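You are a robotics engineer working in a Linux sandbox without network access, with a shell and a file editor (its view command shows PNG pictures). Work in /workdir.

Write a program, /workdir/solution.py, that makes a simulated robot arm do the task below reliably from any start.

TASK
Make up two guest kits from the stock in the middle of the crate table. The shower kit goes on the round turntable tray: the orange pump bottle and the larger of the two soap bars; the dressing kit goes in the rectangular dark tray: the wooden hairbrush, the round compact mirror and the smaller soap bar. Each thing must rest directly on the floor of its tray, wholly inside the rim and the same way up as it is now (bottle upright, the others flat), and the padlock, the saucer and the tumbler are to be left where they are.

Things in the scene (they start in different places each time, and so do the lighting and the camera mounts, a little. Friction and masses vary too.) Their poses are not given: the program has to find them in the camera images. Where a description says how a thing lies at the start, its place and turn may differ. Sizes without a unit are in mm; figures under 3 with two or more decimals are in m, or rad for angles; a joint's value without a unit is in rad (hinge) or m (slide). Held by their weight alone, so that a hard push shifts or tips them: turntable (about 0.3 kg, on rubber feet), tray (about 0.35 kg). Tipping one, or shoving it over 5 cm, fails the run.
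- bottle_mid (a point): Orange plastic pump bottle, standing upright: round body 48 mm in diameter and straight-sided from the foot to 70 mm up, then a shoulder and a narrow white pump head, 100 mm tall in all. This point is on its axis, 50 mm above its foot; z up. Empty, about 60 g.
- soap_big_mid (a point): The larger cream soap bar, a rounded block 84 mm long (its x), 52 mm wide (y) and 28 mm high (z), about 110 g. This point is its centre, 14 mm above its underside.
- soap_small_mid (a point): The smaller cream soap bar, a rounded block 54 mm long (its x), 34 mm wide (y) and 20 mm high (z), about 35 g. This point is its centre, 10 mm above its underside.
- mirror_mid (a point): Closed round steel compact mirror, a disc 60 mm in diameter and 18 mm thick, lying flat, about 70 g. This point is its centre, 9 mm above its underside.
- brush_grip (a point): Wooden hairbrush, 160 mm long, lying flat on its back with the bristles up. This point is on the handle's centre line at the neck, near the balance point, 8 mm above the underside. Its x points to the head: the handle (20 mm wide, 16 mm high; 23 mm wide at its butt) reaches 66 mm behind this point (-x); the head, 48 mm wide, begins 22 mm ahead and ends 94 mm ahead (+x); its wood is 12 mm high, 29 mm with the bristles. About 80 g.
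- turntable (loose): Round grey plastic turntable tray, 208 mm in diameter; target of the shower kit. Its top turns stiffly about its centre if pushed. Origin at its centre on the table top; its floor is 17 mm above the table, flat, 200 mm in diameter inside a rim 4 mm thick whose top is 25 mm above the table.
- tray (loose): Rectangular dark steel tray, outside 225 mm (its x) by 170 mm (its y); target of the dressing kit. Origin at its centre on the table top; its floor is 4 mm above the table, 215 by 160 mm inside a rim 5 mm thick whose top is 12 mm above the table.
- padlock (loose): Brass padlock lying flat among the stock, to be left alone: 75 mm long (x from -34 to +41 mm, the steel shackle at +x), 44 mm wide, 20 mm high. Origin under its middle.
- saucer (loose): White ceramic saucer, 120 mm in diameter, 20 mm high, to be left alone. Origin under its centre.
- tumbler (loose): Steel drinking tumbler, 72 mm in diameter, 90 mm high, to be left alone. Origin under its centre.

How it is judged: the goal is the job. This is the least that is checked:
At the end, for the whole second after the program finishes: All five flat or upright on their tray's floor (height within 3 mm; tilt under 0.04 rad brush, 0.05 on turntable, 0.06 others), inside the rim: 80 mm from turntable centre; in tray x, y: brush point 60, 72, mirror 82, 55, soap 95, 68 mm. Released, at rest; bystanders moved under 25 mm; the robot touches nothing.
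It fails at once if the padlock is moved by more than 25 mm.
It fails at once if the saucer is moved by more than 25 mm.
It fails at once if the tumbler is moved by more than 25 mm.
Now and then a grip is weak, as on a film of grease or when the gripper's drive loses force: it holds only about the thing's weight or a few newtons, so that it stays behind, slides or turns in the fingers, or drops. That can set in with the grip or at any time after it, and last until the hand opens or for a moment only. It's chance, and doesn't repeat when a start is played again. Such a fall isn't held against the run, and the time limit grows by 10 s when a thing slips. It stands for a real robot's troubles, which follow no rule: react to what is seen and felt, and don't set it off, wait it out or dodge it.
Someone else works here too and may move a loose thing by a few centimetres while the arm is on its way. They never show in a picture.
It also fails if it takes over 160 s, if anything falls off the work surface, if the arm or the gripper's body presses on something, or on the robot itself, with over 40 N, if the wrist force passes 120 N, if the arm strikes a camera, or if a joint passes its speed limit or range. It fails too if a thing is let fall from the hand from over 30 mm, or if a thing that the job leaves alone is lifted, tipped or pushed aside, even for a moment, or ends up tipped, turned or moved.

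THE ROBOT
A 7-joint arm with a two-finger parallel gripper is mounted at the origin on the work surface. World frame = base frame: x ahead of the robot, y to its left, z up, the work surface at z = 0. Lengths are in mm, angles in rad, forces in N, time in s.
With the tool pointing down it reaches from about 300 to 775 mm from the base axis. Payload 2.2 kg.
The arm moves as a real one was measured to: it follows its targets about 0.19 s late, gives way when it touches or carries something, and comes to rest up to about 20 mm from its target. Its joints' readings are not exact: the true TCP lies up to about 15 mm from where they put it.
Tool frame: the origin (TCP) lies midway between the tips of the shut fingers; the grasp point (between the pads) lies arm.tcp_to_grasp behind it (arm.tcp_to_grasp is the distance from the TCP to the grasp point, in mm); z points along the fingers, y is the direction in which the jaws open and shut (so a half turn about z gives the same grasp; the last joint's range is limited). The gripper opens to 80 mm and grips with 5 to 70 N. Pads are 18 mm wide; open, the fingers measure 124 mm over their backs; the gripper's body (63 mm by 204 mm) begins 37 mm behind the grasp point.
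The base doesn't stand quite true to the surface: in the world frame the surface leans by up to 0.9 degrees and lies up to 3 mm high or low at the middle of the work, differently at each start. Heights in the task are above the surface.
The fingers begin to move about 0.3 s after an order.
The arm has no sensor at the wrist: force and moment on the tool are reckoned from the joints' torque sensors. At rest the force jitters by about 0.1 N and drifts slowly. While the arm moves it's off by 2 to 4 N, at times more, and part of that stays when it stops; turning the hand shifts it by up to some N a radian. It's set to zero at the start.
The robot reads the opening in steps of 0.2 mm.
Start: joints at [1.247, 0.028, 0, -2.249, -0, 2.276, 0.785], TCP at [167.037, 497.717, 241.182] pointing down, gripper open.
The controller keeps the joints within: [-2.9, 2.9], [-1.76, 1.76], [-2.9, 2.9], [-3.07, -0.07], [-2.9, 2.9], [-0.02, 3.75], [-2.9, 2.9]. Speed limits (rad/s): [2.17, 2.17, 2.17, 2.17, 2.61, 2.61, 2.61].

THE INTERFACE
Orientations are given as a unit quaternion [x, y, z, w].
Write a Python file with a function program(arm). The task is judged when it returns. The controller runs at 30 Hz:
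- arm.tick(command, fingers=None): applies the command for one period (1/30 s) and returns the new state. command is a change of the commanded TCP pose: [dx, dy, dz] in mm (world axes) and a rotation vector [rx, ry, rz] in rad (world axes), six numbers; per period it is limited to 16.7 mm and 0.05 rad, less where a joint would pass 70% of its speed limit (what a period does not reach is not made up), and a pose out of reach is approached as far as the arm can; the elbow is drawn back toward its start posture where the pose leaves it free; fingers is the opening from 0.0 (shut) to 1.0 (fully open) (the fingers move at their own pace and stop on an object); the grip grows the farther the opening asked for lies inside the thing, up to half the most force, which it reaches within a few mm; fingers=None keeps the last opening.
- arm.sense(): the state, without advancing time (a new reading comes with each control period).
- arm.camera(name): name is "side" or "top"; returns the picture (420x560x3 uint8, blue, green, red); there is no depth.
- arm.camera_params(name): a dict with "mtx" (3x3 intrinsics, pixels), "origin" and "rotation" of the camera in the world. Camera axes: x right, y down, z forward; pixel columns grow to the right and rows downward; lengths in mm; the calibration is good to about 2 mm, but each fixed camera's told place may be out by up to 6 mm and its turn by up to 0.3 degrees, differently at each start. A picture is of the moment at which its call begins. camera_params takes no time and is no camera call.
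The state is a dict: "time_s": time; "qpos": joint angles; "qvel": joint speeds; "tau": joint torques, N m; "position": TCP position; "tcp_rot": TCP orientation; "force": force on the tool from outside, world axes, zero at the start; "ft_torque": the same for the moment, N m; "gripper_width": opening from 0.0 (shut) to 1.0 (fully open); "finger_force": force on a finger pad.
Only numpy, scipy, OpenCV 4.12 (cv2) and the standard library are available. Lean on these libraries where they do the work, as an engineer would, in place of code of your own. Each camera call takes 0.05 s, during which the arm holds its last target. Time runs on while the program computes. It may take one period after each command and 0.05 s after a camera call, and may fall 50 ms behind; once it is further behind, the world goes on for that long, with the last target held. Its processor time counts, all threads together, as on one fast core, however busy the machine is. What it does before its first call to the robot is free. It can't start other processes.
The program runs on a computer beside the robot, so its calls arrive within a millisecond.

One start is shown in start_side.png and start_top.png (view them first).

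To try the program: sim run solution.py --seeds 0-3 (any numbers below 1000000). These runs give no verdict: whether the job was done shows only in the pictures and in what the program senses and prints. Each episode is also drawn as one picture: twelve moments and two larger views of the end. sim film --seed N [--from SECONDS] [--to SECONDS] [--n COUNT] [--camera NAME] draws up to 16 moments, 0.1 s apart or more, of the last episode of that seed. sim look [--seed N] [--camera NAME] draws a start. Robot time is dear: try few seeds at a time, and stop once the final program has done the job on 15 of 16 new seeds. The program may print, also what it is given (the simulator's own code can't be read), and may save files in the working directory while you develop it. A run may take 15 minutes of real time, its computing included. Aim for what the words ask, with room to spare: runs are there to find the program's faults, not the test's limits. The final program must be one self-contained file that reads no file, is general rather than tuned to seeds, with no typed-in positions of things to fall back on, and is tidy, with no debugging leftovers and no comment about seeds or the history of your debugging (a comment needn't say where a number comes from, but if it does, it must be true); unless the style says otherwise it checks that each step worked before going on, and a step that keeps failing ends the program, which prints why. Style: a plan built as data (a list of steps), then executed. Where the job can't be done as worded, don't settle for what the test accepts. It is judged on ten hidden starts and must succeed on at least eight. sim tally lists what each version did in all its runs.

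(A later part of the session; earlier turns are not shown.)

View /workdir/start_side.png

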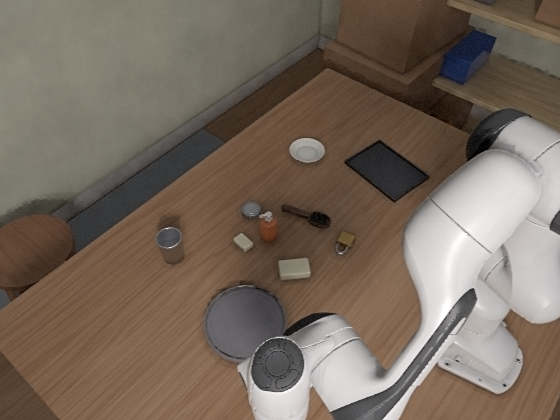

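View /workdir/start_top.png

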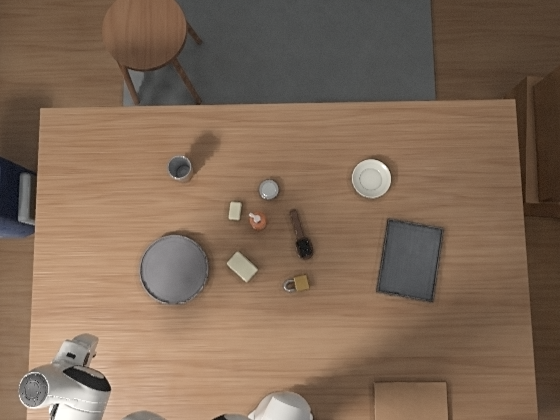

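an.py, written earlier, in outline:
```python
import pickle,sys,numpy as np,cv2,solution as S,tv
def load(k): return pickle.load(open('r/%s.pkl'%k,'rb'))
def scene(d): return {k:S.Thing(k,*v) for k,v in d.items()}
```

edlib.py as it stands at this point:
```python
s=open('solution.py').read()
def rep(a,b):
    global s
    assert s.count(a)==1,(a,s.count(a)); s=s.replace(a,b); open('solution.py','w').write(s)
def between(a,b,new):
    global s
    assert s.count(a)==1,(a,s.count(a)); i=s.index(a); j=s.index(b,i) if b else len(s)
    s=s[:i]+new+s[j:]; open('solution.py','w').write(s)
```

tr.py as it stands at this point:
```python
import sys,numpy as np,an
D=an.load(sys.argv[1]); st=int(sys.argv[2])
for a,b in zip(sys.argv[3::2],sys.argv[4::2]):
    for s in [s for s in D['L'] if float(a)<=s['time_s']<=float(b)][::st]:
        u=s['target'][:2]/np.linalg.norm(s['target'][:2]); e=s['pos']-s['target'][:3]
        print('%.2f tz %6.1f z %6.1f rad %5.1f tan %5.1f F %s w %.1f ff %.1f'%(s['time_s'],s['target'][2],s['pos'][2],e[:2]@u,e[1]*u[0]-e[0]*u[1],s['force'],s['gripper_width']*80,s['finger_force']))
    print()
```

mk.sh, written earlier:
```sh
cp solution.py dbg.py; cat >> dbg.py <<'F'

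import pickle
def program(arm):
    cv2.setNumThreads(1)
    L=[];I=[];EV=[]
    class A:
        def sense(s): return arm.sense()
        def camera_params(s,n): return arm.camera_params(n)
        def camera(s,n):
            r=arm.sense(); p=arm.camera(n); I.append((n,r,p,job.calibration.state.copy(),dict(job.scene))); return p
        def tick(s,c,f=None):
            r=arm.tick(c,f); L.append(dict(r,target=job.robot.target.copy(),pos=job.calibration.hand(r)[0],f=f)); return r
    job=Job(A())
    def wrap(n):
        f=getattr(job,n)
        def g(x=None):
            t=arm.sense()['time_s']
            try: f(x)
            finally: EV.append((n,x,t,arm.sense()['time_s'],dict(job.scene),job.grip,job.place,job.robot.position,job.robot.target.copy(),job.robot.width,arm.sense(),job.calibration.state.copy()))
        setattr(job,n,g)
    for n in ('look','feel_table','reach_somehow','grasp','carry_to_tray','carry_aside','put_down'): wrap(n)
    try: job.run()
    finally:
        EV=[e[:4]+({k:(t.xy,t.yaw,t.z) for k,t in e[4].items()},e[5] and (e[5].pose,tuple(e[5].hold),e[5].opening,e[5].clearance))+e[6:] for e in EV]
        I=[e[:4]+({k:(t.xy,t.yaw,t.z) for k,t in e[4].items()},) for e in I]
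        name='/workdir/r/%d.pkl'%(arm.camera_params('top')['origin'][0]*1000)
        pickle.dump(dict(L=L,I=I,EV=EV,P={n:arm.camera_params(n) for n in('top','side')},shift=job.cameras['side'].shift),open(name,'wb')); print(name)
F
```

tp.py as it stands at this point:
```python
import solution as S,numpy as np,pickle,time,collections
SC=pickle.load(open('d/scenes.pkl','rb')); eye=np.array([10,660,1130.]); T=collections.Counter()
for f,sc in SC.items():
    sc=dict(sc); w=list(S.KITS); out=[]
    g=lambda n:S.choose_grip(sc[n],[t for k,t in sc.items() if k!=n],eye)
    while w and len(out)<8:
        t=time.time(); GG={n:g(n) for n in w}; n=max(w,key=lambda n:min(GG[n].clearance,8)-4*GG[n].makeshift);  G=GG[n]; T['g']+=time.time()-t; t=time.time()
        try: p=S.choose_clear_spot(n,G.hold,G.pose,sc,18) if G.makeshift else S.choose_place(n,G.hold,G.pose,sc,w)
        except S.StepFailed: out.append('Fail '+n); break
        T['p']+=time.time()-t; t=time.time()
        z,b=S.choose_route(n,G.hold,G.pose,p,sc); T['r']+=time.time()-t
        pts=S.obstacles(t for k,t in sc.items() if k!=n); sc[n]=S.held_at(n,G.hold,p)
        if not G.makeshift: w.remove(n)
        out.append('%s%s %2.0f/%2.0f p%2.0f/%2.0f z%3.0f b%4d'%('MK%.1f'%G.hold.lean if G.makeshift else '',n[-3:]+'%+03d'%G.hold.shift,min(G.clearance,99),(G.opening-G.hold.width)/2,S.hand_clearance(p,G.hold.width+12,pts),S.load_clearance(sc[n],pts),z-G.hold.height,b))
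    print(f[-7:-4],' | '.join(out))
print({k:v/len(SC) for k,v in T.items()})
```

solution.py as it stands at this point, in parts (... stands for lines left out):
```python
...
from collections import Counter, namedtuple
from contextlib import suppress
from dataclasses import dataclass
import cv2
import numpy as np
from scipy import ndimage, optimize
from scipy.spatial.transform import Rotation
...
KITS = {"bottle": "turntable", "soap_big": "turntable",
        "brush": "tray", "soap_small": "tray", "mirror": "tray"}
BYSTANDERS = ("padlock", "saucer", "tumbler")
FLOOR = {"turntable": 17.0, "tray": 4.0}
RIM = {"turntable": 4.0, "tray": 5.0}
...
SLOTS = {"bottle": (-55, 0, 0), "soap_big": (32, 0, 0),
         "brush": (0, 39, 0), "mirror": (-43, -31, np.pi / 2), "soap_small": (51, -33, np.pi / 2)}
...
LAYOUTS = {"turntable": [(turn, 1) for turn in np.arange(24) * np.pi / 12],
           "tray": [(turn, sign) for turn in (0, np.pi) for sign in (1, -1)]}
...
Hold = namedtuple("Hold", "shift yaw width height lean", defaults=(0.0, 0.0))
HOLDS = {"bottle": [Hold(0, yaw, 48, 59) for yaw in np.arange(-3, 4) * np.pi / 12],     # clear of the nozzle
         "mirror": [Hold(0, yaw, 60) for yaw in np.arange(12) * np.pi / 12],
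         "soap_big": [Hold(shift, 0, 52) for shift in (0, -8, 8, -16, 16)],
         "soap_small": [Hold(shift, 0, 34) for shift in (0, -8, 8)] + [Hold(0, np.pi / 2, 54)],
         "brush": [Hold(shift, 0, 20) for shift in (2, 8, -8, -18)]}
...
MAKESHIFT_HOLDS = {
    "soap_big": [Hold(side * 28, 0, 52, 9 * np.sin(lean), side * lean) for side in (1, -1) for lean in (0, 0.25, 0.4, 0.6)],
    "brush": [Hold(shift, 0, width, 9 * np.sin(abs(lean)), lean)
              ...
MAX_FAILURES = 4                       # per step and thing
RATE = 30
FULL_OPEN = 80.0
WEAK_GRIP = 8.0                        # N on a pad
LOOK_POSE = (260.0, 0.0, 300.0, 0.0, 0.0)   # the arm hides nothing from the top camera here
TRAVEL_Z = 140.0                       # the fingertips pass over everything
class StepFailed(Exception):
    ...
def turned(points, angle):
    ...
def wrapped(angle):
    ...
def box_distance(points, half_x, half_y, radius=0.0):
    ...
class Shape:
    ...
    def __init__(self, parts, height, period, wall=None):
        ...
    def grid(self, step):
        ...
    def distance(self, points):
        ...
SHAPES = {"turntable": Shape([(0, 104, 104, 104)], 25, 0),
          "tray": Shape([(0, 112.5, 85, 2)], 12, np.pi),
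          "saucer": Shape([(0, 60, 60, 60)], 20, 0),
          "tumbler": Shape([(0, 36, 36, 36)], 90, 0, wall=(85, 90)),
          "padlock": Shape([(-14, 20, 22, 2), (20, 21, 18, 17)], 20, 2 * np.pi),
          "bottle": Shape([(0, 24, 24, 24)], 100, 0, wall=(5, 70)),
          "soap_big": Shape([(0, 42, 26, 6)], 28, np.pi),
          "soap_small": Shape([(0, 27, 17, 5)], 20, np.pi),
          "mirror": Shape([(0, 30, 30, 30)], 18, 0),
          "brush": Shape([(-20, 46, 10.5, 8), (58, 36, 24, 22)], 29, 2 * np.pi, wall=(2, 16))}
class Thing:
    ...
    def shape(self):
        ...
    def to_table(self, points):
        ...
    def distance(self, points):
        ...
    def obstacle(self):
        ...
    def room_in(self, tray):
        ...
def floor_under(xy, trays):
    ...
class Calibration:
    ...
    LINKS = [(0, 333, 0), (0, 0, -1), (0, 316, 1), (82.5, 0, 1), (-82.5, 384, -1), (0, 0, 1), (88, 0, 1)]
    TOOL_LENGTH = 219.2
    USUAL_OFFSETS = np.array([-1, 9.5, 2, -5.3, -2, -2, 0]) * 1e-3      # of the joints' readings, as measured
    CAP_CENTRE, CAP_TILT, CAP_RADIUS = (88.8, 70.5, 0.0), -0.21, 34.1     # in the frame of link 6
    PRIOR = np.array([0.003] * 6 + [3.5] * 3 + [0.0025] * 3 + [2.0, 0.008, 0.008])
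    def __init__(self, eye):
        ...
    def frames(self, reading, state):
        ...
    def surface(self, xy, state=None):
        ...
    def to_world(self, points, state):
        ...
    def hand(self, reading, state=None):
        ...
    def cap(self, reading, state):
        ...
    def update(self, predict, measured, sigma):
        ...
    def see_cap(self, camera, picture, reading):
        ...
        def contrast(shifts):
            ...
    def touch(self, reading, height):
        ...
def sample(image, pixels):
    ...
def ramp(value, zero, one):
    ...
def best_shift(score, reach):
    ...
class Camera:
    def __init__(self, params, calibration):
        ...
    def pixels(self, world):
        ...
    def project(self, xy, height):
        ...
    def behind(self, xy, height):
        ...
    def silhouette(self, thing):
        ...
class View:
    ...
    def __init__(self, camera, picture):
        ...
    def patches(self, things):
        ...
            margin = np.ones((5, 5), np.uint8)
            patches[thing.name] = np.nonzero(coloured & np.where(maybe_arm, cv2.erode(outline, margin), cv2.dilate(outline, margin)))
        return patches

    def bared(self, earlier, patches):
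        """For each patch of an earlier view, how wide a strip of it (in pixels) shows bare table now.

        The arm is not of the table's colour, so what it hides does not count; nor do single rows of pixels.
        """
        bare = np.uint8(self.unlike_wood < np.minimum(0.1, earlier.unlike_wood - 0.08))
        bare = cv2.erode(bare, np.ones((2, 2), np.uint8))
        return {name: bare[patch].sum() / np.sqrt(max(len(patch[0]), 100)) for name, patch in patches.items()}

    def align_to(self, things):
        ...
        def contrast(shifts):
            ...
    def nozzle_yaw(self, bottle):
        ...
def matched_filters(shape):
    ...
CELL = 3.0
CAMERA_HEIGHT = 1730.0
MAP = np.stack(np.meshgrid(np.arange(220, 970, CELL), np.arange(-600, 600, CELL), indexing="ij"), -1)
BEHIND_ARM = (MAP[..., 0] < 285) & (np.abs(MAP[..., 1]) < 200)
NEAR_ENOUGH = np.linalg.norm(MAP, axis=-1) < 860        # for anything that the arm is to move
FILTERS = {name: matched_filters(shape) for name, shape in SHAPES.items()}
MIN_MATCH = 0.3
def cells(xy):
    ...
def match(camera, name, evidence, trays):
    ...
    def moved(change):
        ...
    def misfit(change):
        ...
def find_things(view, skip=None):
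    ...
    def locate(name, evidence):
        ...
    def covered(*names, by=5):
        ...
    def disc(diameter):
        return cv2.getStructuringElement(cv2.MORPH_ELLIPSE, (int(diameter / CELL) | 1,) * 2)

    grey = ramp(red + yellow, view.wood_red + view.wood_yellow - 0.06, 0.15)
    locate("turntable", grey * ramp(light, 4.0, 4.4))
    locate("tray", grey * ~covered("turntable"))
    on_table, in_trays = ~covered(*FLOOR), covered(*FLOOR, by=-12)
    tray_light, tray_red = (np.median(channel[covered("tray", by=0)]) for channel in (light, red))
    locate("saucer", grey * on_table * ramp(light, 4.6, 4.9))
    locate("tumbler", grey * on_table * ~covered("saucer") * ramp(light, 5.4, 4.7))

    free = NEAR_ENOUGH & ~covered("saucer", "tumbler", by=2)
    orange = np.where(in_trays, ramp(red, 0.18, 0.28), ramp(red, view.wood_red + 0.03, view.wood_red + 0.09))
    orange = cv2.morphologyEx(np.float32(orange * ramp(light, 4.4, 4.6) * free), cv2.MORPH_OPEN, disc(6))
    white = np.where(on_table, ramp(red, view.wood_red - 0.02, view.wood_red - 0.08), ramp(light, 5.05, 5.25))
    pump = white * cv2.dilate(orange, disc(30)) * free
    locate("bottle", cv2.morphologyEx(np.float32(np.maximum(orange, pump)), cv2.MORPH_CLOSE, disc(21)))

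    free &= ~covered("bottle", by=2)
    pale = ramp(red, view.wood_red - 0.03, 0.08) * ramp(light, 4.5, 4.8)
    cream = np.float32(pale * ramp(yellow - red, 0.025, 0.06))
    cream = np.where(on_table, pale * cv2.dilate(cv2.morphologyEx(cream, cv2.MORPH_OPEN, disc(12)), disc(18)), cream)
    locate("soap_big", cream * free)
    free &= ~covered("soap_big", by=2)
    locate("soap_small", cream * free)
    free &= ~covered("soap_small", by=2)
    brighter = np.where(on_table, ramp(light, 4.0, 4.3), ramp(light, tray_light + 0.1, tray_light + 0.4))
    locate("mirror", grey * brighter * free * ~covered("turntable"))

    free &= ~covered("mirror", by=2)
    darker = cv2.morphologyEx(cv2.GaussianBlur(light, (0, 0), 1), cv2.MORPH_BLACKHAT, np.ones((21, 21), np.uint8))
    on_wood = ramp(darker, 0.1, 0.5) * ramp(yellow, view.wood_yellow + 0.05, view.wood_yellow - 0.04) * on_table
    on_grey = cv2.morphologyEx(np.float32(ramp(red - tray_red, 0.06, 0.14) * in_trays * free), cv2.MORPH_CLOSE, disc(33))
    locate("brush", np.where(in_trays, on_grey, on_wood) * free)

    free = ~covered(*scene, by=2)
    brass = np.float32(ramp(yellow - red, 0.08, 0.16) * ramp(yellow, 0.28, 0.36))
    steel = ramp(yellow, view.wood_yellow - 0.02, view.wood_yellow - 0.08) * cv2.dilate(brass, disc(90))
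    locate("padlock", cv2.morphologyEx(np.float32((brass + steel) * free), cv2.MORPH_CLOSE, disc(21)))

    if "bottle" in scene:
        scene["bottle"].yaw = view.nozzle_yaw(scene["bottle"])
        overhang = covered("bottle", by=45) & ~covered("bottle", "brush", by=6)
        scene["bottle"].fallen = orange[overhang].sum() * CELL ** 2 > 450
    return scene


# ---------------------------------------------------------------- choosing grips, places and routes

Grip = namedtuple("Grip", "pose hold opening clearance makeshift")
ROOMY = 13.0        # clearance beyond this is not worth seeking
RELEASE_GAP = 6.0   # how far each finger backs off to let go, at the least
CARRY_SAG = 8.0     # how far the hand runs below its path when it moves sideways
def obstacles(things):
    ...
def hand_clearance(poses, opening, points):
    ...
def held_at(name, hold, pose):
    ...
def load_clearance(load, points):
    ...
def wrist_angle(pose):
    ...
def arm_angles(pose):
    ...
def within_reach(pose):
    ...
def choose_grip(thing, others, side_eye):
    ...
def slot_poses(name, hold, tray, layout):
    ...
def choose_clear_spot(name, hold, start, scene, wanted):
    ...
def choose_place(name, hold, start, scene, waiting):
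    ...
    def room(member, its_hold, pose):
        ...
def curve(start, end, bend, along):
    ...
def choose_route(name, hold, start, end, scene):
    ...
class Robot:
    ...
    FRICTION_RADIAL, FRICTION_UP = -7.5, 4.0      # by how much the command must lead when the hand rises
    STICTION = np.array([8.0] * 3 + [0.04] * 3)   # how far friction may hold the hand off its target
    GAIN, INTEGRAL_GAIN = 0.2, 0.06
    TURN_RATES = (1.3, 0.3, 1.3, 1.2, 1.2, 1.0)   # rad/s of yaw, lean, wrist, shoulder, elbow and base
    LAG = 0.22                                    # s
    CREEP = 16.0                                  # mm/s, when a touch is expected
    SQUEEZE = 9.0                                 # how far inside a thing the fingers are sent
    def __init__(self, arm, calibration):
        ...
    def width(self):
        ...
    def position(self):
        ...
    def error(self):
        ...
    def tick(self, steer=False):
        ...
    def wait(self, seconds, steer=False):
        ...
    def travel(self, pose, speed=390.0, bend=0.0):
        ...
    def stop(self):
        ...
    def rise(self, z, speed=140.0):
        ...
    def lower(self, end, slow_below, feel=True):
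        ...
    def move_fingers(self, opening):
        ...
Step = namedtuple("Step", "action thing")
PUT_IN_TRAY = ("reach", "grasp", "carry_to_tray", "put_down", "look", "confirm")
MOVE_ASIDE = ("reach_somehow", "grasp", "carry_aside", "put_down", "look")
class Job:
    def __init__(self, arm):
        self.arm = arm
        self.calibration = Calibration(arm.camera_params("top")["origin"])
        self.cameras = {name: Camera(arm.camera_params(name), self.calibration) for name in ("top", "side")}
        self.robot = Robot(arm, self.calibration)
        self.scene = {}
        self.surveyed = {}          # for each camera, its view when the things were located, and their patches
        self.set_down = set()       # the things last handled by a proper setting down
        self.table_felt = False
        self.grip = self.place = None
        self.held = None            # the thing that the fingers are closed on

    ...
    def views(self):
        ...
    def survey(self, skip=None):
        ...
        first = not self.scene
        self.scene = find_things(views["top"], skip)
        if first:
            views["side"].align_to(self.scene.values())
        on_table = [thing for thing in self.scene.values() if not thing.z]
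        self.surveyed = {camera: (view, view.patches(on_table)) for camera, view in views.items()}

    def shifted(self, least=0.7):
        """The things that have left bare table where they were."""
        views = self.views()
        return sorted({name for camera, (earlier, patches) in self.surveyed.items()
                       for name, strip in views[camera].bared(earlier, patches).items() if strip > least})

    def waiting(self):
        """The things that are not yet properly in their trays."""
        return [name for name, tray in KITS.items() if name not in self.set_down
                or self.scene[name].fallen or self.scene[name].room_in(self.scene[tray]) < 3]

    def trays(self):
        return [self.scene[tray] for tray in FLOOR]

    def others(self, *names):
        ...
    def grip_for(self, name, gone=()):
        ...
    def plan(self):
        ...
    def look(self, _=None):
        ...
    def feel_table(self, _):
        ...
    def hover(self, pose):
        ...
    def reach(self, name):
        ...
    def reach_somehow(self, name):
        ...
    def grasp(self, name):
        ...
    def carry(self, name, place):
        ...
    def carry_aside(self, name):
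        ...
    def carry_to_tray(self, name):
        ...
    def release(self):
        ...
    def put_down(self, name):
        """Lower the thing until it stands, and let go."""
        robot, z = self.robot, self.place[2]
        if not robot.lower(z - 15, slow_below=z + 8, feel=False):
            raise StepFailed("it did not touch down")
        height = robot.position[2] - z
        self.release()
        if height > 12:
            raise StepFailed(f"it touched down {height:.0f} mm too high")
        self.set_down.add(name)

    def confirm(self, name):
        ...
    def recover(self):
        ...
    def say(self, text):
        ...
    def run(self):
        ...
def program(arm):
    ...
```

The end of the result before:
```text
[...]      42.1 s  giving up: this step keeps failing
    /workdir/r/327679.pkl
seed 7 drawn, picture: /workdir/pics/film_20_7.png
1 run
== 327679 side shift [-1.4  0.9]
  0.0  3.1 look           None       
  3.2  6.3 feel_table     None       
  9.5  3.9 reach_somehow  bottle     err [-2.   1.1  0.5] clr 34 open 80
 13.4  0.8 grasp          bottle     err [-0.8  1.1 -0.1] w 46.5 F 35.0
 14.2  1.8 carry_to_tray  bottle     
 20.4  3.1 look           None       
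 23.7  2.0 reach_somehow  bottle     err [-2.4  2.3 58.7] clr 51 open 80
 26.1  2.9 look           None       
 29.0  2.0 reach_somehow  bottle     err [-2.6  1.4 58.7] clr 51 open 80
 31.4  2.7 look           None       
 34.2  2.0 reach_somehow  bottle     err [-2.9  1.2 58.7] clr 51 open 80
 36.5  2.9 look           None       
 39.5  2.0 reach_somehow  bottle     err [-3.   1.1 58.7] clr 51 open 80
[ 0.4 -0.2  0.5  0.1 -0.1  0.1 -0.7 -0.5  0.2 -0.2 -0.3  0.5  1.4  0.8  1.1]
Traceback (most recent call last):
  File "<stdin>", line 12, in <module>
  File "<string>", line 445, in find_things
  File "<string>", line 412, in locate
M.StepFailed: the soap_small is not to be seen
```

```bash
cd /workdir; cat > v8.py <<'E'
import an,cv2,numpy as np,solution as S,sys
D=an.load(sys.argv[1]); T=float(sys.argv[2]); name=sys.argv[3]; rows=[]
for n in ('top','side'):
    I=[i for i in D['I'] if i[0]==n and i[1]['time_s']<T][-2:]; c=S.Calibration(D['P']['top']['origin']); c.state=I[1][3]; cam=S.Camera(D['P'][n],c)
    if n=='side': cam.shift=D['shift']
    a,b=[S.View(cam,i[2]) for i in I]; t=an.scene(I[1][4])[name]; P=a.patches([t]); print(n,b.bared(a,P),a.wood_red,a.wood_yellow,b.wood_red,b.wood_yellow)
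    M=np.zeros_like(I[0][2]); M[P[name]]=(0,120,0); M[(b.unlike_wood<np.minimum(.1,a.unlike_wood-.08))&(M[...,1]>0)]=255
    u=tuple(cam.project(t.xy,0)); rows.append(np.hstack([cv2.resize(cv2.getRectSubPix(x,(130,130),u),None,fx=4,fy=4) for x in (I[0][2],I[1][2],M)]))
cv2.imwrite('m.png',np.vstack(rows))
E
python3 v8.py 327679 26 turntable
```

View /workdir/m.png

```text
top {'turntable': np.float64(0.0)} 0.2497466 0.21387011 0.25051498 0.21461731
side {'turntable': np.float64(1.2867083708787985)} 0.2398564 0.21142204 0.24543494 0.21635118
```

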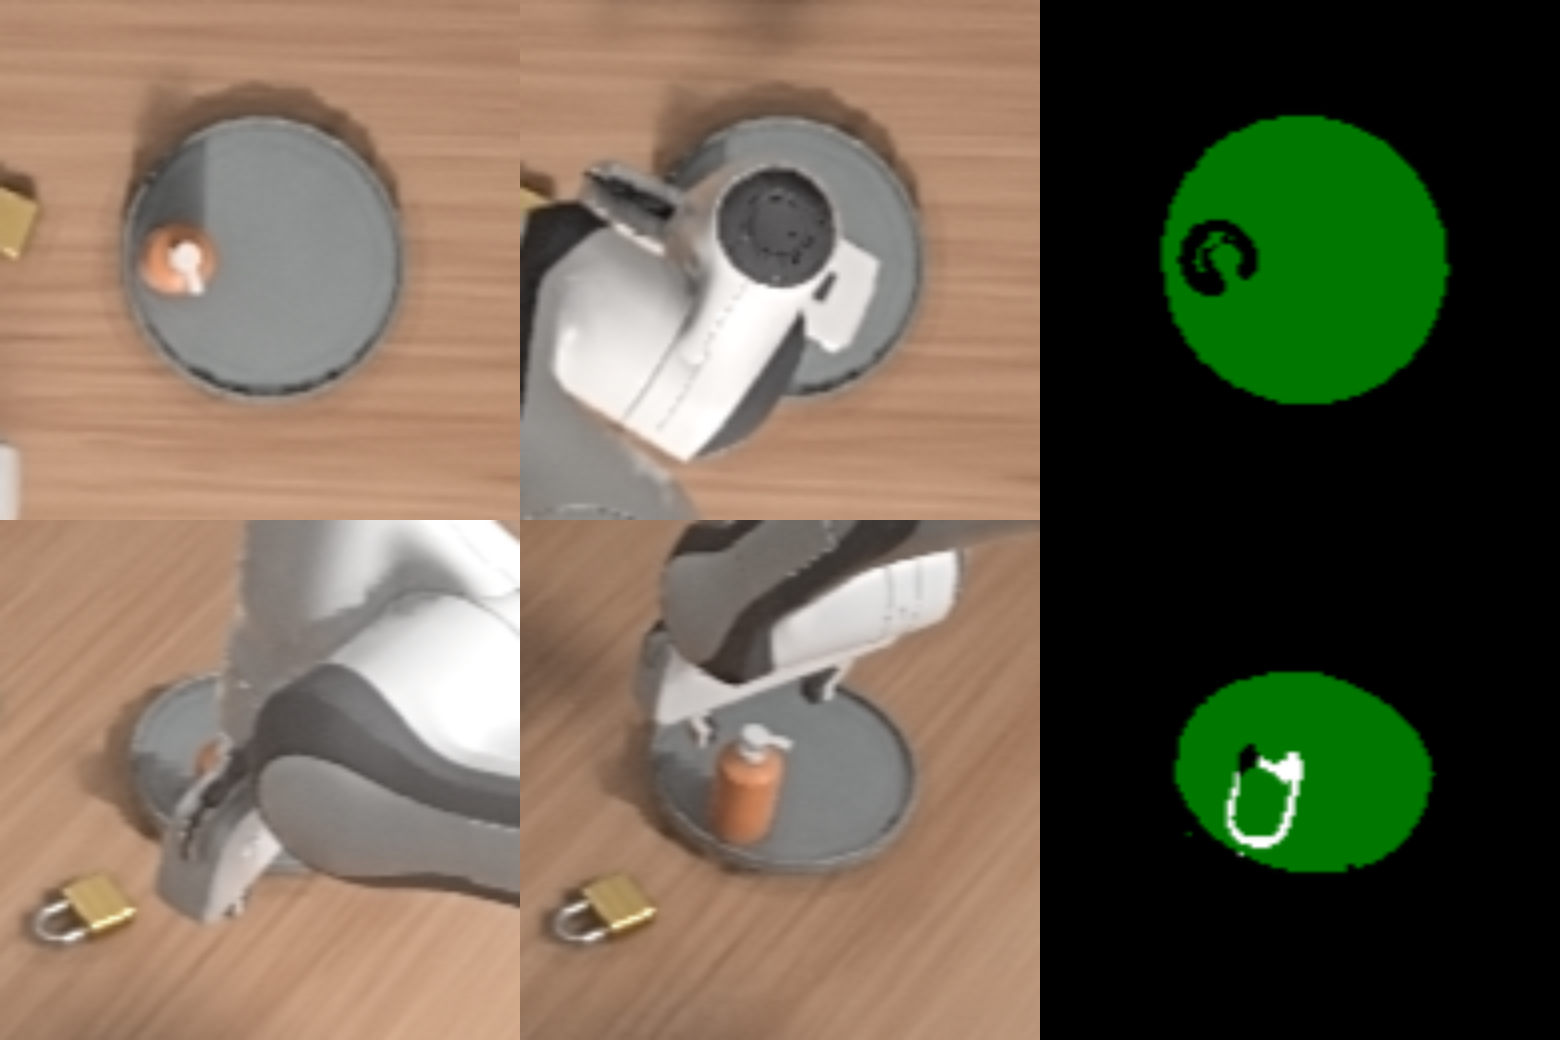

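```bash
cd /workdir; cat > ed.py <<'E'
from edlib import *
between("        The arm is not of the table's colour","        return {name: bare",'''        The arm is not of the table's colour, so what it hides does not count. Nor do single rows of
        pixels, or specks that do not join up with the open table.
        """
        square = np.ones((2, 2), np.uint8)
        _, labels, stats, _ = cv2.connectedComponentsWithStats(cv2.erode(np.uint8(self.unlike_wood < 0.1), square))
        open_table = (labels > 0) & (stats[labels, cv2.CC_STAT_AREA] > 400)
        bare = open_table & cv2.erode(np.uint8(self.unlike_wood < earlier.unlike_wood - 0.08), square)
''')
between("    def shifted(","    def waiting",'''    def shifted(self, least=0.7):
        """The things that have left bare table where they were, but for those a new look found in place."""
        views = self.views()
        moved = {name for camera, (earlier, patches) in self.surveyed.items()
                 for name, strip in views[camera].bared(earlier, patches).items() if strip > least and name != self.held
                 and np.linalg.norm(self.scene[name].xy - self.doubted.get(name, np.inf)) > 5}
        self.doubted.update({name: self.scene[name].xy for name in moved})
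        return sorted(moved)

''')
rep("        self.set_down = set() ","        self.doubted = {}           # where things were thought to be when they seemed to have moved\n        self.set_down = set() ")
rep("        self.set_down.add(name)\n","        self.set_down.add(name)\n        self.doubted.clear()\n")
E
python3 ed.py; python3 v8.py 327679 26 turntable; python3 rp.py brush 341467 349831 356520 373644 345744 353450 394019| grep -E "\{\("
cat > ov.py <<'E'
import solution as S,numpy as np,cv2,glob,pickle,an,tv
cv2.setNumThreads(1)
src=open('solution.py').read().replace('        scene["bottle"].fallen =','        OV.append(orange[overhang].sum() * CELL ** 2)\n        scene["bottle"].fallen =')
import types,sys; M=types.ModuleType('M'); sys.modules['M']=M; M.OV=[]; exec(src,M.__dict__)
for f in sorted(glob.glob('looks/*')):
    M.find_things(M.View(M.Camera(tv.P,M.Calibration(tv.P['origin'])),cv2.imread(f)))
print('starts',np.percentile(M.OV,[50,90,99,100]),[sorted(glob.glob('looks/*'))[i] for i in np.argsort(M.OV)[-4:]]); M.OV.clear()
for f in glob.glob('r/*.pkl'):
    D=an.load(f[2:-4]); P=D['P']['top']
    for n,x,t0,t1,*_ in D['EV'][:22]:
        if n=='look':
            im=[i for i in D['I'] if i[0]=='top' and i[1]['time_s']<=t1][-1]; M.find_things(M.View(M.Camera(P,M.Calibration(P['origin'])),im[2]))
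print('runs',np.percentile(M.OV,[50,90,99,100])); M.OV.clear()
SC=pickle.load(open('d/scenes.pkl','rb'))
for f in list(SC)[:6]:
  for where in ('bottle','turntable'):
    I=cv2.imread(f); cam=M.Camera(tv.P,M.Calibration(tv.P['origin'])); b=SC[f]['bottle']
    m=np.zeros(I.shape[:2],np.uint8); cv2.circle(m,tuple(np.int32(cam.project(b.xy,50))),15,1,-1); I=cv2.inpaint(I,m,3,cv2.INPAINT_TELEA)
    c=SC[f][where].xy
    for pts,col in (([(-45,-24),(25,-24),(37,-10),(37,10),(25,24),(-45,24)],(85,125,190)),([(37,-9),(55,-9),(55,9),(37,9)],(205,208,212))):
        cv2.fillPoly(I,[np.int32(cam.project(c+S.turned(pts,1.),24)*16)],col,cv2.LINE_AA,4)
    M.find_things(M.View(cam,I))
print('lying',np.round(M.OV))
E
python3 ov.py
```

```text
top {'turntable': np.float64(0.0)} 0.2497466 0.21387011 0.25051498 0.21461731
side {'turntable': np.float64(0.0)} 0.2398564 0.21142204 0.24543494 0.21635118
6.1 feel_table None {('top', 'bottle'): 5.23, ('side', 'bottle'): 2.74} 
24.9 carry_to_tray bottle {('side', 'brush'): 0.31} 
12.7 reach_somehow bottle {('side', 'bottle'): 2.15} if moved [0.6 5.  2.5 7.9]
19.9 carry_to_tray bottle {('side', 'saucer'): 1.14} 
6.0 feel_table None {('top', 'bottle'): 3.62} 
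24.6 carry_to_tray bottle {('side', 'saucer'): 0.33} 
6.3 feel_table None {('top', 'bottle'): 3.62, ('side', 'bottle'): 4.96} 
68.6 reach_somehow mirror {('top', 'padlock'): 0.26} if moved [2.9 1.6 3.1 2.6]
starts [ 60.6 221.1 499.6 572.7] ['looks/u170.png', 'looks/u183.png', 'looks/u161.png', 'looks/u064.png']
runs [  0.  100.9 236.  295.5]
lying [1841.  936. 1861.  772. 1987. 1145. 1679. 1037. 1745. 1087. 1921.  856.]
```

```bash
cd /workdir; cat > ed.py <<'E'
from edlib import *
between('''    if "bottle" in scene:''',"    return scene",'''    if bottle := scene.get("bottle"):
        bottle.yaw = view.nozzle_yaw(bottle)
        overhang = orange[covered("bottle", by=45) & ~covered("bottle", "brush", by=6)].sum() * CELL ** 2
        bottle.fallen = overhang > (550 if bottle.z else 1000)       # mm^2; on wood its glow adds to the area
''')
E
python3 ed.py; sh mk.sh; cat > mkinj.py <<'E'
s=open('/workdir/dbg.py').read()
s=s.replace("r=arm.tick(c,f); L.append","""r=arm.tick(c,f)
            if job.held in FAKE and job.robot.held_width and job.place is not None and np.linalg.norm(job.robot.target[:2]-job.grip.pose[:2])>30 and np.linalg.norm(job.robot.target[:2]-job.place[:2])<FAKE[job.held]:
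                del FAKE[job.held]; r=dict(r,finger_force=3.)
            L.append""").replace("    job=Job(A())","""    FAKE={'bottle':70,'soap_small':110}; job=Job(A()); sh=job.shifted; once=[1]
    def shifted(least=.7):
        r=sh(least)
        return ['tray'] if job.held=='brush' and once and once.pop() else r
    job.shifted=shifted""")
open('/workdir/inj.py','w').write(s)
E
python3 mkinj.py; sim run inj.py --seeds 7 | tee o.txt;  python3 an.py $(grep -oE 'r/[0-9]+' o.txt | cut -c3-)
```

View /workdir/m.png

```text
seed 7: ran (142.93 s, 5.23 s of it while the program computed)
  peaks (forces smoothed over 0.04 s; joint_speed as a share of its limit): {'wrist_N': 8.78, 'joint_speed': 0.64}
  printed:
     15.9 s  carry_to_tray bottle: the grip gave way
     35.3 s  bottle is in the turntable, 17 mm inside the rim
     51.3 s  soap_big is in the turntable, 25 mm inside the rim
     76.7 s  brush is in the tray, 17 mm inside the rim
     84.0 s  carry_to_tray soap_small: the grip gave way
    100.0 s  carry_to_tray soap_small: the grip gave way
    124.4 s  soap_small is in the tray, 23 mm inside the rim
    141.5 s  mirror is in the tray, 21 mm inside the rim
    141.5 s  both kits are made up
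    /workdir/r/327679.pkl
seed 7 drawn, picture: /workdir/pics/film_21_7.png
1 run
== 327679 side shift [-1.4  0.8]
  0.0  3.0 look           None       
  3.1  6.3 feel_table     None       
  9.4  3.9 reach_somehow  bottle     err [-1.9  1.   0.5] clr 34 open 80
 13.4  0.8 grasp          bottle     err [-1.   1.2 -0.1] w 46.5 F 35.0
 14.2  1.8 carry_to_tray  bottle     
 20.3  3.1 look           None       
 23.6  3.6 reach_somehow  bottle     err [ 1.  -1.1  0.7] clr 51 open 80
 27.1  0.8 grasp          bottle     err [ 0.9 -1.   0. ] w 46.5 F 35.0
 27.9  2.0 carry_to_tray  bottle     
 29.9  2.1 put_down       bottle     err [-3.8  3.  -1.2]
 32.0  3.3 look           bottle     landed (hand x,y) [ 0.5 -0.8] world [ 0.3 -0.9] yaw -9.9
 35.3  4.6 reach_somehow  soap_big   err [ 1.2  0.  -0. ] clr 17 open 80
 39.9  0.7 grasp          soap_big   err [ 1.4 -0.5 -0.2] w 51.6 F 34.9
 40.6  3.2 carry_to_tray  soap_big   
 43.9  2.5 put_down       soap_big   err [-4.5 -0.8 -0.3]
 46.4  4.9 look           soap_big   landed (hand x,y) [ 0.3 -2.9] world [2.4 1.7] yaw 1.2
 51.3  5.8 reach_somehow  brush      err [1.  0.1 0.3] clr 111 open 54
 57.1  0.8 grasp          brush      err [1.8 0.6 0.5] w 19.8 F 34.5
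 57.9 12.3 carry_to_tray  brush      
 70.2  2.6 put_down       brush      err [1.5 0.8 1. ]
 72.8  3.9 look           brush      landed (hand x,y) [-2.5 -2. ] world [-2.2 -2.3] yaw -3.2
 76.7  5.9 reach_somehow  soap_small err [ 0.7 -0.   0.3] clr 26 open 68
 82.6  0.8 grasp          soap_small err [ 0.9 -0.4  0.5] w 33.6 F 34.8
 83.4  0.6 carry_to_tray  soap_small 
 87.1  4.5 look           None       
 91.6  5.1 reach_somehow  soap_small err [0.7 0.1 0.2] clr 28 open 68
 96.7  0.8 grasp          soap_small err [0.8 0.2 0.4] w 33.6 F 34.8
 97.5  2.5 carry_to_tray  soap_small 
104.7  4.7 look           None       
109.4  4.8 reach_somehow  soap_small err [1.  0.1 0.5] clr 13 open 68
114.2  0.8 grasp          soap_small err [2.2 0.7 1. ] w 33.6 F 34.9
115.0  2.7 carry_to_tray  soap_small 
117.7  2.6 put_down       soap_small err [-3.2 -0.6 -0.2]
120.3  4.1 look           soap_small landed (hand x,y) [-2.4 -7.7] world [ 8.  -1.4] yaw -3.4
124.4  6.1 reach_somehow  mirror     err [ 0.5 -0.  -0.1] clr 77 open 80
130.5  0.7 grasp          mirror     err [ 0.1  0.2 -0.3] w 59.0 F 35.0
131.2  3.5 carry_to_tray  mirror     
134.7  2.8 put_down       mirror     err [ 0.5  0.  -0.3]
137.5  4.0 look           mirror     landed (hand x,y) [-1.2 -2.7] world [ 2.8 -0.9] yaw 38.0
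[ 0.6 -0.2  0.4  0.1 -0.2  0.2 -0.9 -0.1 -0.1 -0.8 -0.6  0.5  1.4  0.8  1.5]
```

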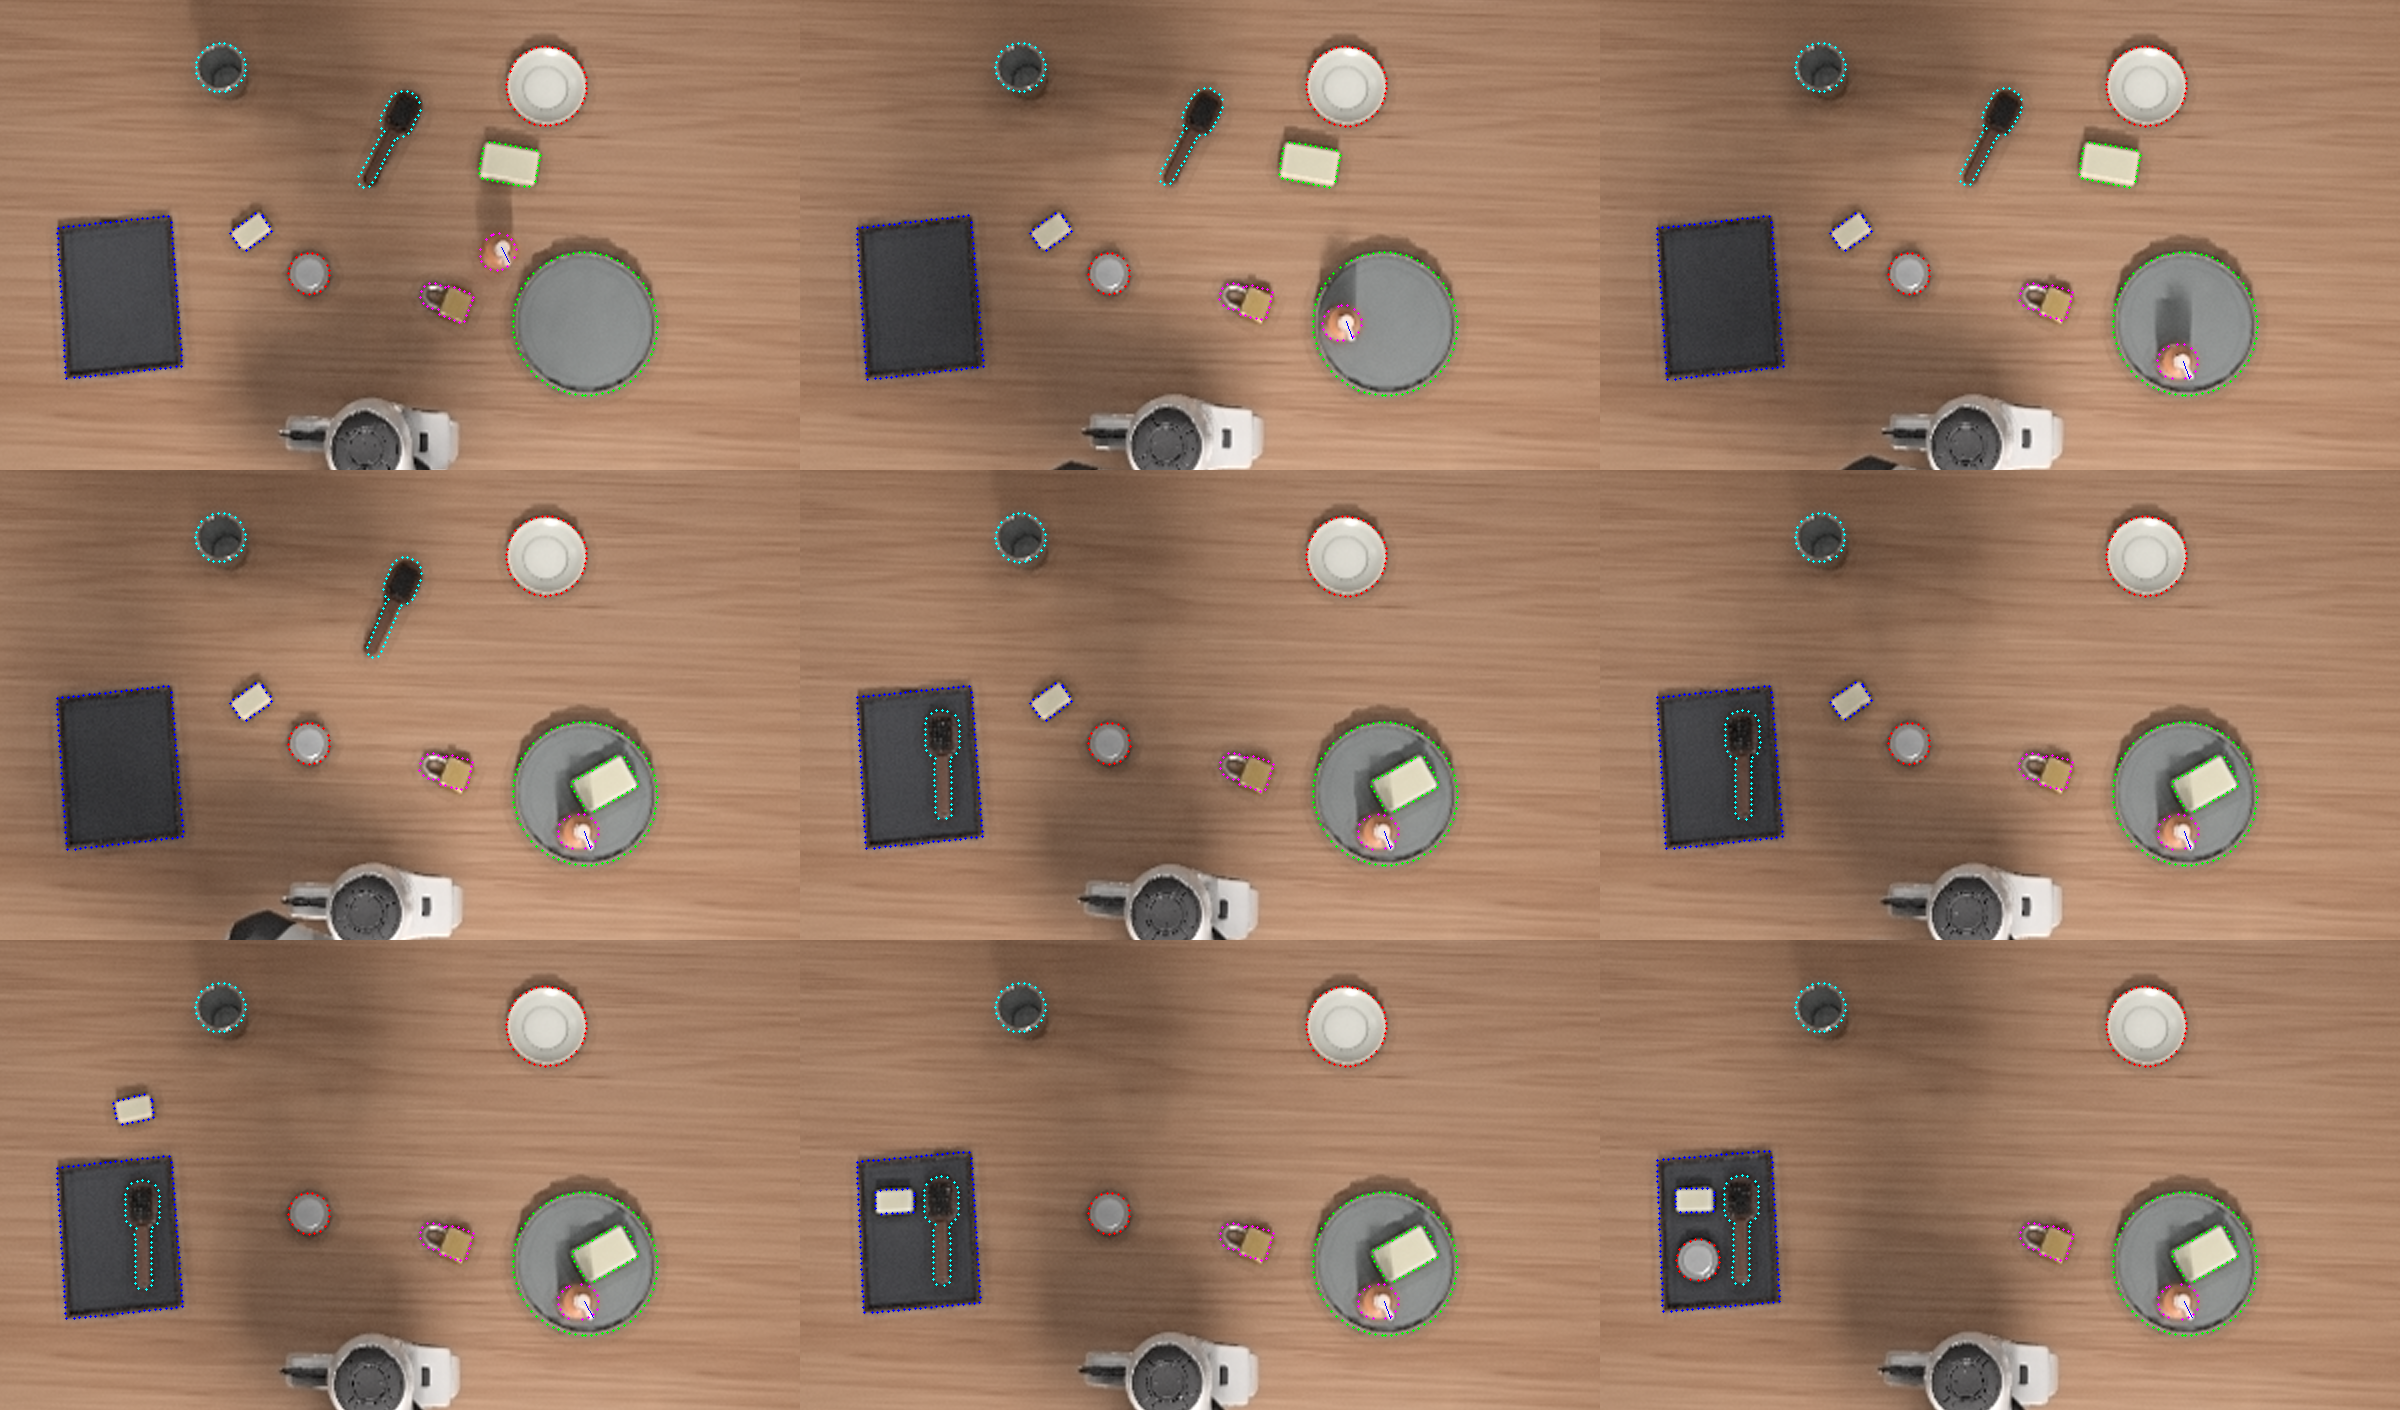

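```bash
cd /workdir; python3 tr.py 327679 3 83.3 87.2 118.4 121.2 45.2 47.2; python3 - <<'E'
import an,glob,numpy as np
for f in ('327679','394019','351842','373644','356520','345744','353450'):
    D=an.load(f); L=[e[4] for e in D['EV'] if e[0]=='look']
    print(f,[[round(float(np.linalg.norm(b[n][0]-a[n][0])),1) for a,b in zip(L,L[1:])] for n in('tray','turntable')])
E
```

```text
83.32 tz    5.8 z    0.4 rad   0.7 tan  -0.7 F [-1.9  0.3  1.1] w 33.6 ff 34.8
83.42 tz    5.8 z    0.5 rad   0.7 tan  -0.7 F [-2.4  0.4  0.8] w 33.6 ff 34.8
83.52 tz    8.2 z    0.5 rad   0.7 tan  -0.7 F [-1.9  0.7  0.9] w 33.6 ff 34.8
83.62 tz   14.2 z    1.0 rad  -0.8 tan  -0.8 F [-1.7  0.6  1. ] w 33.6 ff 34.8
83.72 tz   23.0 z    3.6 rad  -1.8 tan  -0.8 F [-2.6  0.  -0.5] w 33.6 ff 34.8
83.82 tz   32.0 z    9.2 rad  -0.9 tan  -0.7 F [-2.7  1.7 -1.1] w 33.6 ff 34.8
83.92 tz   41.0 z   17.3 rad   1.3 tan  -0.5 F [-3.  -0.  -2.1] w 33.6 ff 34.8
84.02 tz   32.8 z   26.4 rad   1.2 tan  -0.0 F [-3.   0.5 -1.1] w 33.8 ff 2.4
84.12 tz   32.8 z   34.9 rad   1.9 tan   0.2 F [-1.7  0.5  1. ] w 33.6 ff 35.0
84.22 tz   32.8 z   36.0 rad   2.4 tan   0.1 F [-2.4  1.  -0.2] w 33.6 ff 35.0
84.32 tz   32.8 z   34.3 rad   1.6 tan  -0.2 F [-2.3  1.6  0.7] w 33.6 ff 35.0
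84.42 tz   32.4 z   32.9 rad   0.9 tan  -0.4 F [-2.9  1.7  1.3] w 33.6 ff 35.0
84.52 tz   29.4 z   32.0 rad   0.7 tan  -0.4 F [-2.9  2.3  1.8] w 33.6 ff 35.0
84.62 tz   24.7 z   30.2 rad   1.8 tan  -0.4 F [-3.6  2.1  2.1] w 33.6 ff 35.0
84.72 tz   20.8 z   26.7 rad   2.3 tan  -0.3 F [-2.6  1.4  1.8] w 33.6 ff 35.0
84.82 tz   17.7 z   22.0 rad   1.9 tan  -0.2 F [-3.3  1.   0.6] w 33.6 ff 35.0
84.92 tz   15.1 z   17.5 rad   1.2 tan  -0.1 F [-2.8  0.9  0.7] w 33.6 ff 35.0
85.02 tz   13.1 z   13.8 rad   0.8 tan  -0.1 F [-1.5  0.3  1.2] w 33.6 ff 35.0
85.12 tz   11.4 z   11.0 rad   0.6 tan  -0.1 F [-2.   1.4  1.6] w 33.6 ff 35.0
85.22 tz    9.8 z    9.1 rad   0.5 tan  -0.1 F [-2.2  1.8  2.5] w 33.6 ff 35.0
85.32 tz    8.2 z    7.6 rad   0.4 tan  -0.1 F [-2.   2.7  3.3] w 33.6 ff 35.0
85.42 tz    6.6 z    6.4 rad   0.1 tan  -0.1 F [-2.8  2.3  3.4] w 33.6 ff 35.0
85.52 tz    5.0 z    5.1 rad  -0.2 tan  -0.1 F [-2.5  2.5  4. ] w 33.6 ff 35.0
85.62 tz    3.4 z    3.8 rad  -0.6 tan  -0.1 F [-2.4  1.7  4.3] w 33.6 ff 35.0
85.72 tz    1.8 z    3.2 rad  -0.5 tan  -0.1 F [-2.8  1.4  3.7] w 33.6 ff 35.0
85.82 tz    0.2 z    3.1 rad  -0.3 tan  -0.2 F [-2.8  1.2  4.6] w 33.6 ff 35.0
85.92 tz   -1.4 z    3.0 rad   0.0 tan  -0.2 F [-2.9  1.8  5.2] w 33.6 ff 35.0
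86.02 tz   -3.0 z    2.9 rad   0.6 tan  -0.2 F [-3.4  2.   6.4] w 33.6 ff 35.0
86.12 tz   -4.6 z    2.9 rad   1.2 tan  -0.2 F [-3.9  1.7  6.2] w 33.6 ff 35.0
86.22 tz   -6.2 z    2.8 rad   1.6 tan  -0.2 F [-4.9  1.4  8. ] w 33.6 ff 35.0
86.32 tz   -7.8 z    2.8 rad   2.0 tan  -0.2 F [-4.9  0.5  9. ] w 33.6 ff 35.0
86.42 tz    7.7 z    2.7 rad   2.4 tan  -0.2 F [-5.   0.5  9.7] w 33.6 ff 35.0
86.52 tz    7.7 z    3.1 rad   2.5 tan  -0.2 F [-3.6  1.5  1.6] w 33.6 ff 35.0
86.62 tz    7.7 z    3.1 rad   2.1 tan  -0.1 F [-3.3  2.1  1.5] w 33.6 ff 35.0
86.72 tz    7.7 z    3.1 rad   2.0 tan  -0.1 F [-3.3  1.8  1.6] w 33.6 ff 35.0
86.82 tz    7.7 z    2.9 rad   1.7 tan  -0.1 F [-2.8  1.1  1.1] w 37.0 ff 0.0
86.92 tz    7.7 z    2.4 rad   0.9 tan  -0.1 F [-2.8  1.8  1.4] w 46.0 ff 0.0
87.02 tz    7.7 z    2.2 rad   0.5 tan  -0.0 F [-2.3  1.6  1.5] w 55.3 ff 0.0
87.12 tz    8.1 z    2.1 rad   0.4 tan   0.0 F [-2.5  1.4  0.9] w 57.7 ff 0.0

118.42 tz   18.9 z   19.8 rad   1.3 tan  -0.3 F [-1.4 -0.   1.3] w 33.6 ff 12.2
118.53 tz   16.1 z   15.0 rad   0.7 tan  -0.3 F [-1.1  0.2  2. ] w 33.6 ff 12.2
118.62 tz   13.9 z   11.7 rad   0.3 tan  -0.3 F [-1.   1.5  1.2] w 33.6 ff 12.2
118.72 tz   12.0 z    9.3 rad  -0.0 tan  -0.2 F [0.2 0.9 1.5] w 33.6 ff 12.2
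118.83 tz   10.4 z    7.5 rad  -0.2 tan  -0.2 F [-0.8  0.7  1.2] w 33.6 ff 12.2
118.92 tz    8.8 z    5.9 rad  -0.4 tan  -0.1 F [-0.7  0.8  1.5] w 33.6 ff 12.2
119.03 tz    7.2 z    4.5 rad  -0.6 tan  -0.0 F [-1.2  0.8  1.9] w 33.6 ff 12.2
119.12 tz    5.6 z    3.7 rad  -0.5 tan   0.1 F [-1.4  0.2  3.5] w 33.8 ff 12.5
119.22 tz    4.0 z    3.7 rad  -0.2 tan   0.1 F [-1.7  0.5  3.6] w 33.8 ff 12.3
119.33 tz    2.4 z    3.6 rad  -0.0 tan   0.0 F [-2.1  0.5  4.1] w 33.8 ff 12.3
119.42 tz    0.8 z    3.5 rad   0.2 tan   0.0 F [-1.9  0.   5. ] w 33.8 ff 12.3
119.53 tz   -0.8 z    3.5 rad   0.4 tan   0.0 F [-1.6 -0.2  6. ] w 33.8 ff 12.3
119.62 tz    8.5 z    3.4 rad   0.6 tan   0.0 F [-1.3 -0.1  7. ] w 33.8 ff 12.3
119.72 tz    8.5 z    3.5 rad   0.6 tan   0.0 F [-0.6  0.4  3.7] w 33.8 ff 12.2
119.83 tz    8.5 z    3.6 rad   0.0 tan   0.1 F [-0.9  1.4  3. ] w 33.8 ff 12.1
119.92 tz    8.5 z    3.6 rad  -0.4 tan   0.1 F [-0.6  1.7  2.8] w 33.8 ff 12.2
120.03 tz    8.5 z    3.6 rad  -0.9 tan   0.3 F [-1.1  1.6  3.3] w 37.0 ff 1.4
120.12 tz    8.5 z    3.7 rad  -2.0 tan   1.1 F [-1.   1.2  2.4] w 46.1 ff 1.3
120.22 tz    8.5 z    3.8 rad  -2.6 tan   1.7 F [-1.2  1.1  2.3] w 53.8 ff 1.3
120.33 tz    9.7 z    3.8 rad  -2.9 tan   1.8 F [-1.5  1.2  2.2] w 55.3 ff 1.3
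120.42 tz   14.5 z    4.0 rad  -3.7 tan   1.6 F [-0.5  2.2 -0.7] w 55.5 ff 0.0
120.53 tz   22.9 z    4.8 rad  -5.2 tan   0.6 F [-1.8  2.8 -2.3] w 55.5 ff 0.0
120.62 tz   34.9 z    8.5 rad  -4.5 tan  -0.1 F [-0.3  1.6 -2.7] w 55.5 ff 0.0
120.72 tz   48.9 z   16.1 rad  -1.7 tan  -0.3 F [-1.9 -1.8 -3. ] w 55.5 ff 0.0
120.83 tz   62.9 z   27.2 rad   1.3 tan  -0.4 F [-2.1  1.2 -2.7] w 55.5 ff 0.0
120.92 tz   76.9 z   41.0 rad   2.6 tan  -0.4 F [-1.3  0.4 -0.3] w 55.5 ff 0.0
121.03 tz   90.9 z   56.5 rad   3.0 tan  -0.5 F [-1.4 -0.  -0.9] w 55.5 ff 0.0
121.12 tz  104.9 z   72.3 rad   2.8 tan  -0.6 F [-1.3  1.5 -1.3] w 55.5 ff 0.0

45.21 tz   18.1 z   16.7 rad  -0.3 tan   0.2 F [-3.3  1.   1.6] w 51.6 ff 35.0
45.31 tz   16.5 z   16.7 rad   0.0 tan   0.2 F [-3.   1.1  1.4] w 51.6 ff 35.0
45.41 tz   14.9 z   16.6 rad   0.2 tan   0.2 F [-3.1  1.8  2.5] w 51.6 ff 35.0
45.51 tz   13.3 z   16.6 rad   0.3 tan   0.1 F [-3.3  2.2  3.1] w 51.6 ff 35.0
45.61 tz   11.7 z   16.4 rad   0.5 tan   0.1 F [-3.   2.2  3.8] w 51.6 ff 35.0
45.71 tz   10.1 z   16.2 rad   0.7 tan   0.0 F [-2.8  2.4  4.9] w 51.6 ff 36.0
45.81 tz   21.2 z   16.1 rad   1.0 tan  -0.0 F [-2.9  2.6  4.8] w 51.6 ff 36.4
45.91 tz   21.2 z   16.3 rad   0.2 tan  -0.1 F [-1.1  0.8  1.4] w 51.6 ff 35.6
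46.01 tz   21.2 z   16.3 rad  -0.9 tan  -0.2 F [-1.7  0.8  0.8] w 51.6 ff 35.4
46.11 tz   21.2 z   16.4 rad  -1.5 tan  -0.3 F [-1.4  0.7 -0.1] w 51.6 ff 35.4
46.21 tz   21.2 z   16.4 rad  -2.2 tan  -1.3 F [-3.6  0.7  1.1] w 57.5 ff 1.0
46.31 tz   21.2 z   16.6 rad  -2.9 tan  -3.0 F [-2.3  1.  -0.7] w 67.1 ff 0.5
46.41 tz   21.6 z   16.7 rad  -3.1 tan  -3.4 F [-2.5  0.9 -0.4] w 70.6 ff 0.6
46.51 tz   25.2 z   16.8 rad  -3.5 tan  -3.2 F [-0.7  0.8 -1.7] w 71.2 ff 0.0
46.61 tz   32.4 z   17.8 rad  -5.4 tan  -2.0 F [-0.5  0.4 -2.4] w 71.2 ff 0.0
46.71 tz   43.2 z   21.1 rad  -5.4 tan  -0.7 F [-3.4  0.7 -2.7] w 71.2 ff 0.0
46.81 tz   56.9 z   27.7 rad  -3.1 tan  -0.2 F [-3.4  2.1 -1.7] w 71.2 ff 0.0
46.91 tz   70.9 z   37.5 rad  -0.4 tan  -0.4 F [-1.3  0.9 -3.5] w 71.2 ff 0.0
47.01 tz   84.9 z   50.4 rad   1.2 tan  -1.0 F [-2.5  1.8 -3.3] w 71.2 ff 0.0
47.11 tz   98.9 z   65.4 rad   2.2 tan  -1.5 F [-1.9  1.9 -0.9] w 71.2 ff 0.0

327679 [[2.6, 0.3, 0.3, 1.1, 0.5, 0.2, 7.6, 2.1], [0.3, 0.2, 0.1, 0.2, 0.2, 0.0, 0.1, 0.2]]
394019 [[0.8, 0.3, 0.5, 0.5, 0.5, 0.2], [0.6, 0.3, 0.3, 0.1, 0.1, 0.2]]
351842 [[0.2, 1.0, 6.2, 1.3, 0.0, 0.0, 0.0], [1.2, 0.3, 0.3, 0.1, 0.0, 0.2, 0.9]]
373644 [[0.4, 1.5, 0.9, 0.5, 0.8, 0.3, 0.0], [0.2, 0.9, 0.5, 0.5, 0.1, 0.2, 0.4]]
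356520 [[0.2, 1.3, 0.3, 0.3, 3.7, 2.4, 0.2], [0.2, 1.0, 0.5, 0.2, 0.0, 0.1, 0.1]]
345744 [[0.8, 0.1, 6.7, 0.3, 0.0, 0.1], [0.5, 0.9, 0.1, 0.1, 0.3, 0.4]]
353450 [[0.1, 0.0, 0.1, 0.5, 0.1, 5.6], [0.2, 0.2, 0.2, 0.3, 0.2, 0.1]]
```

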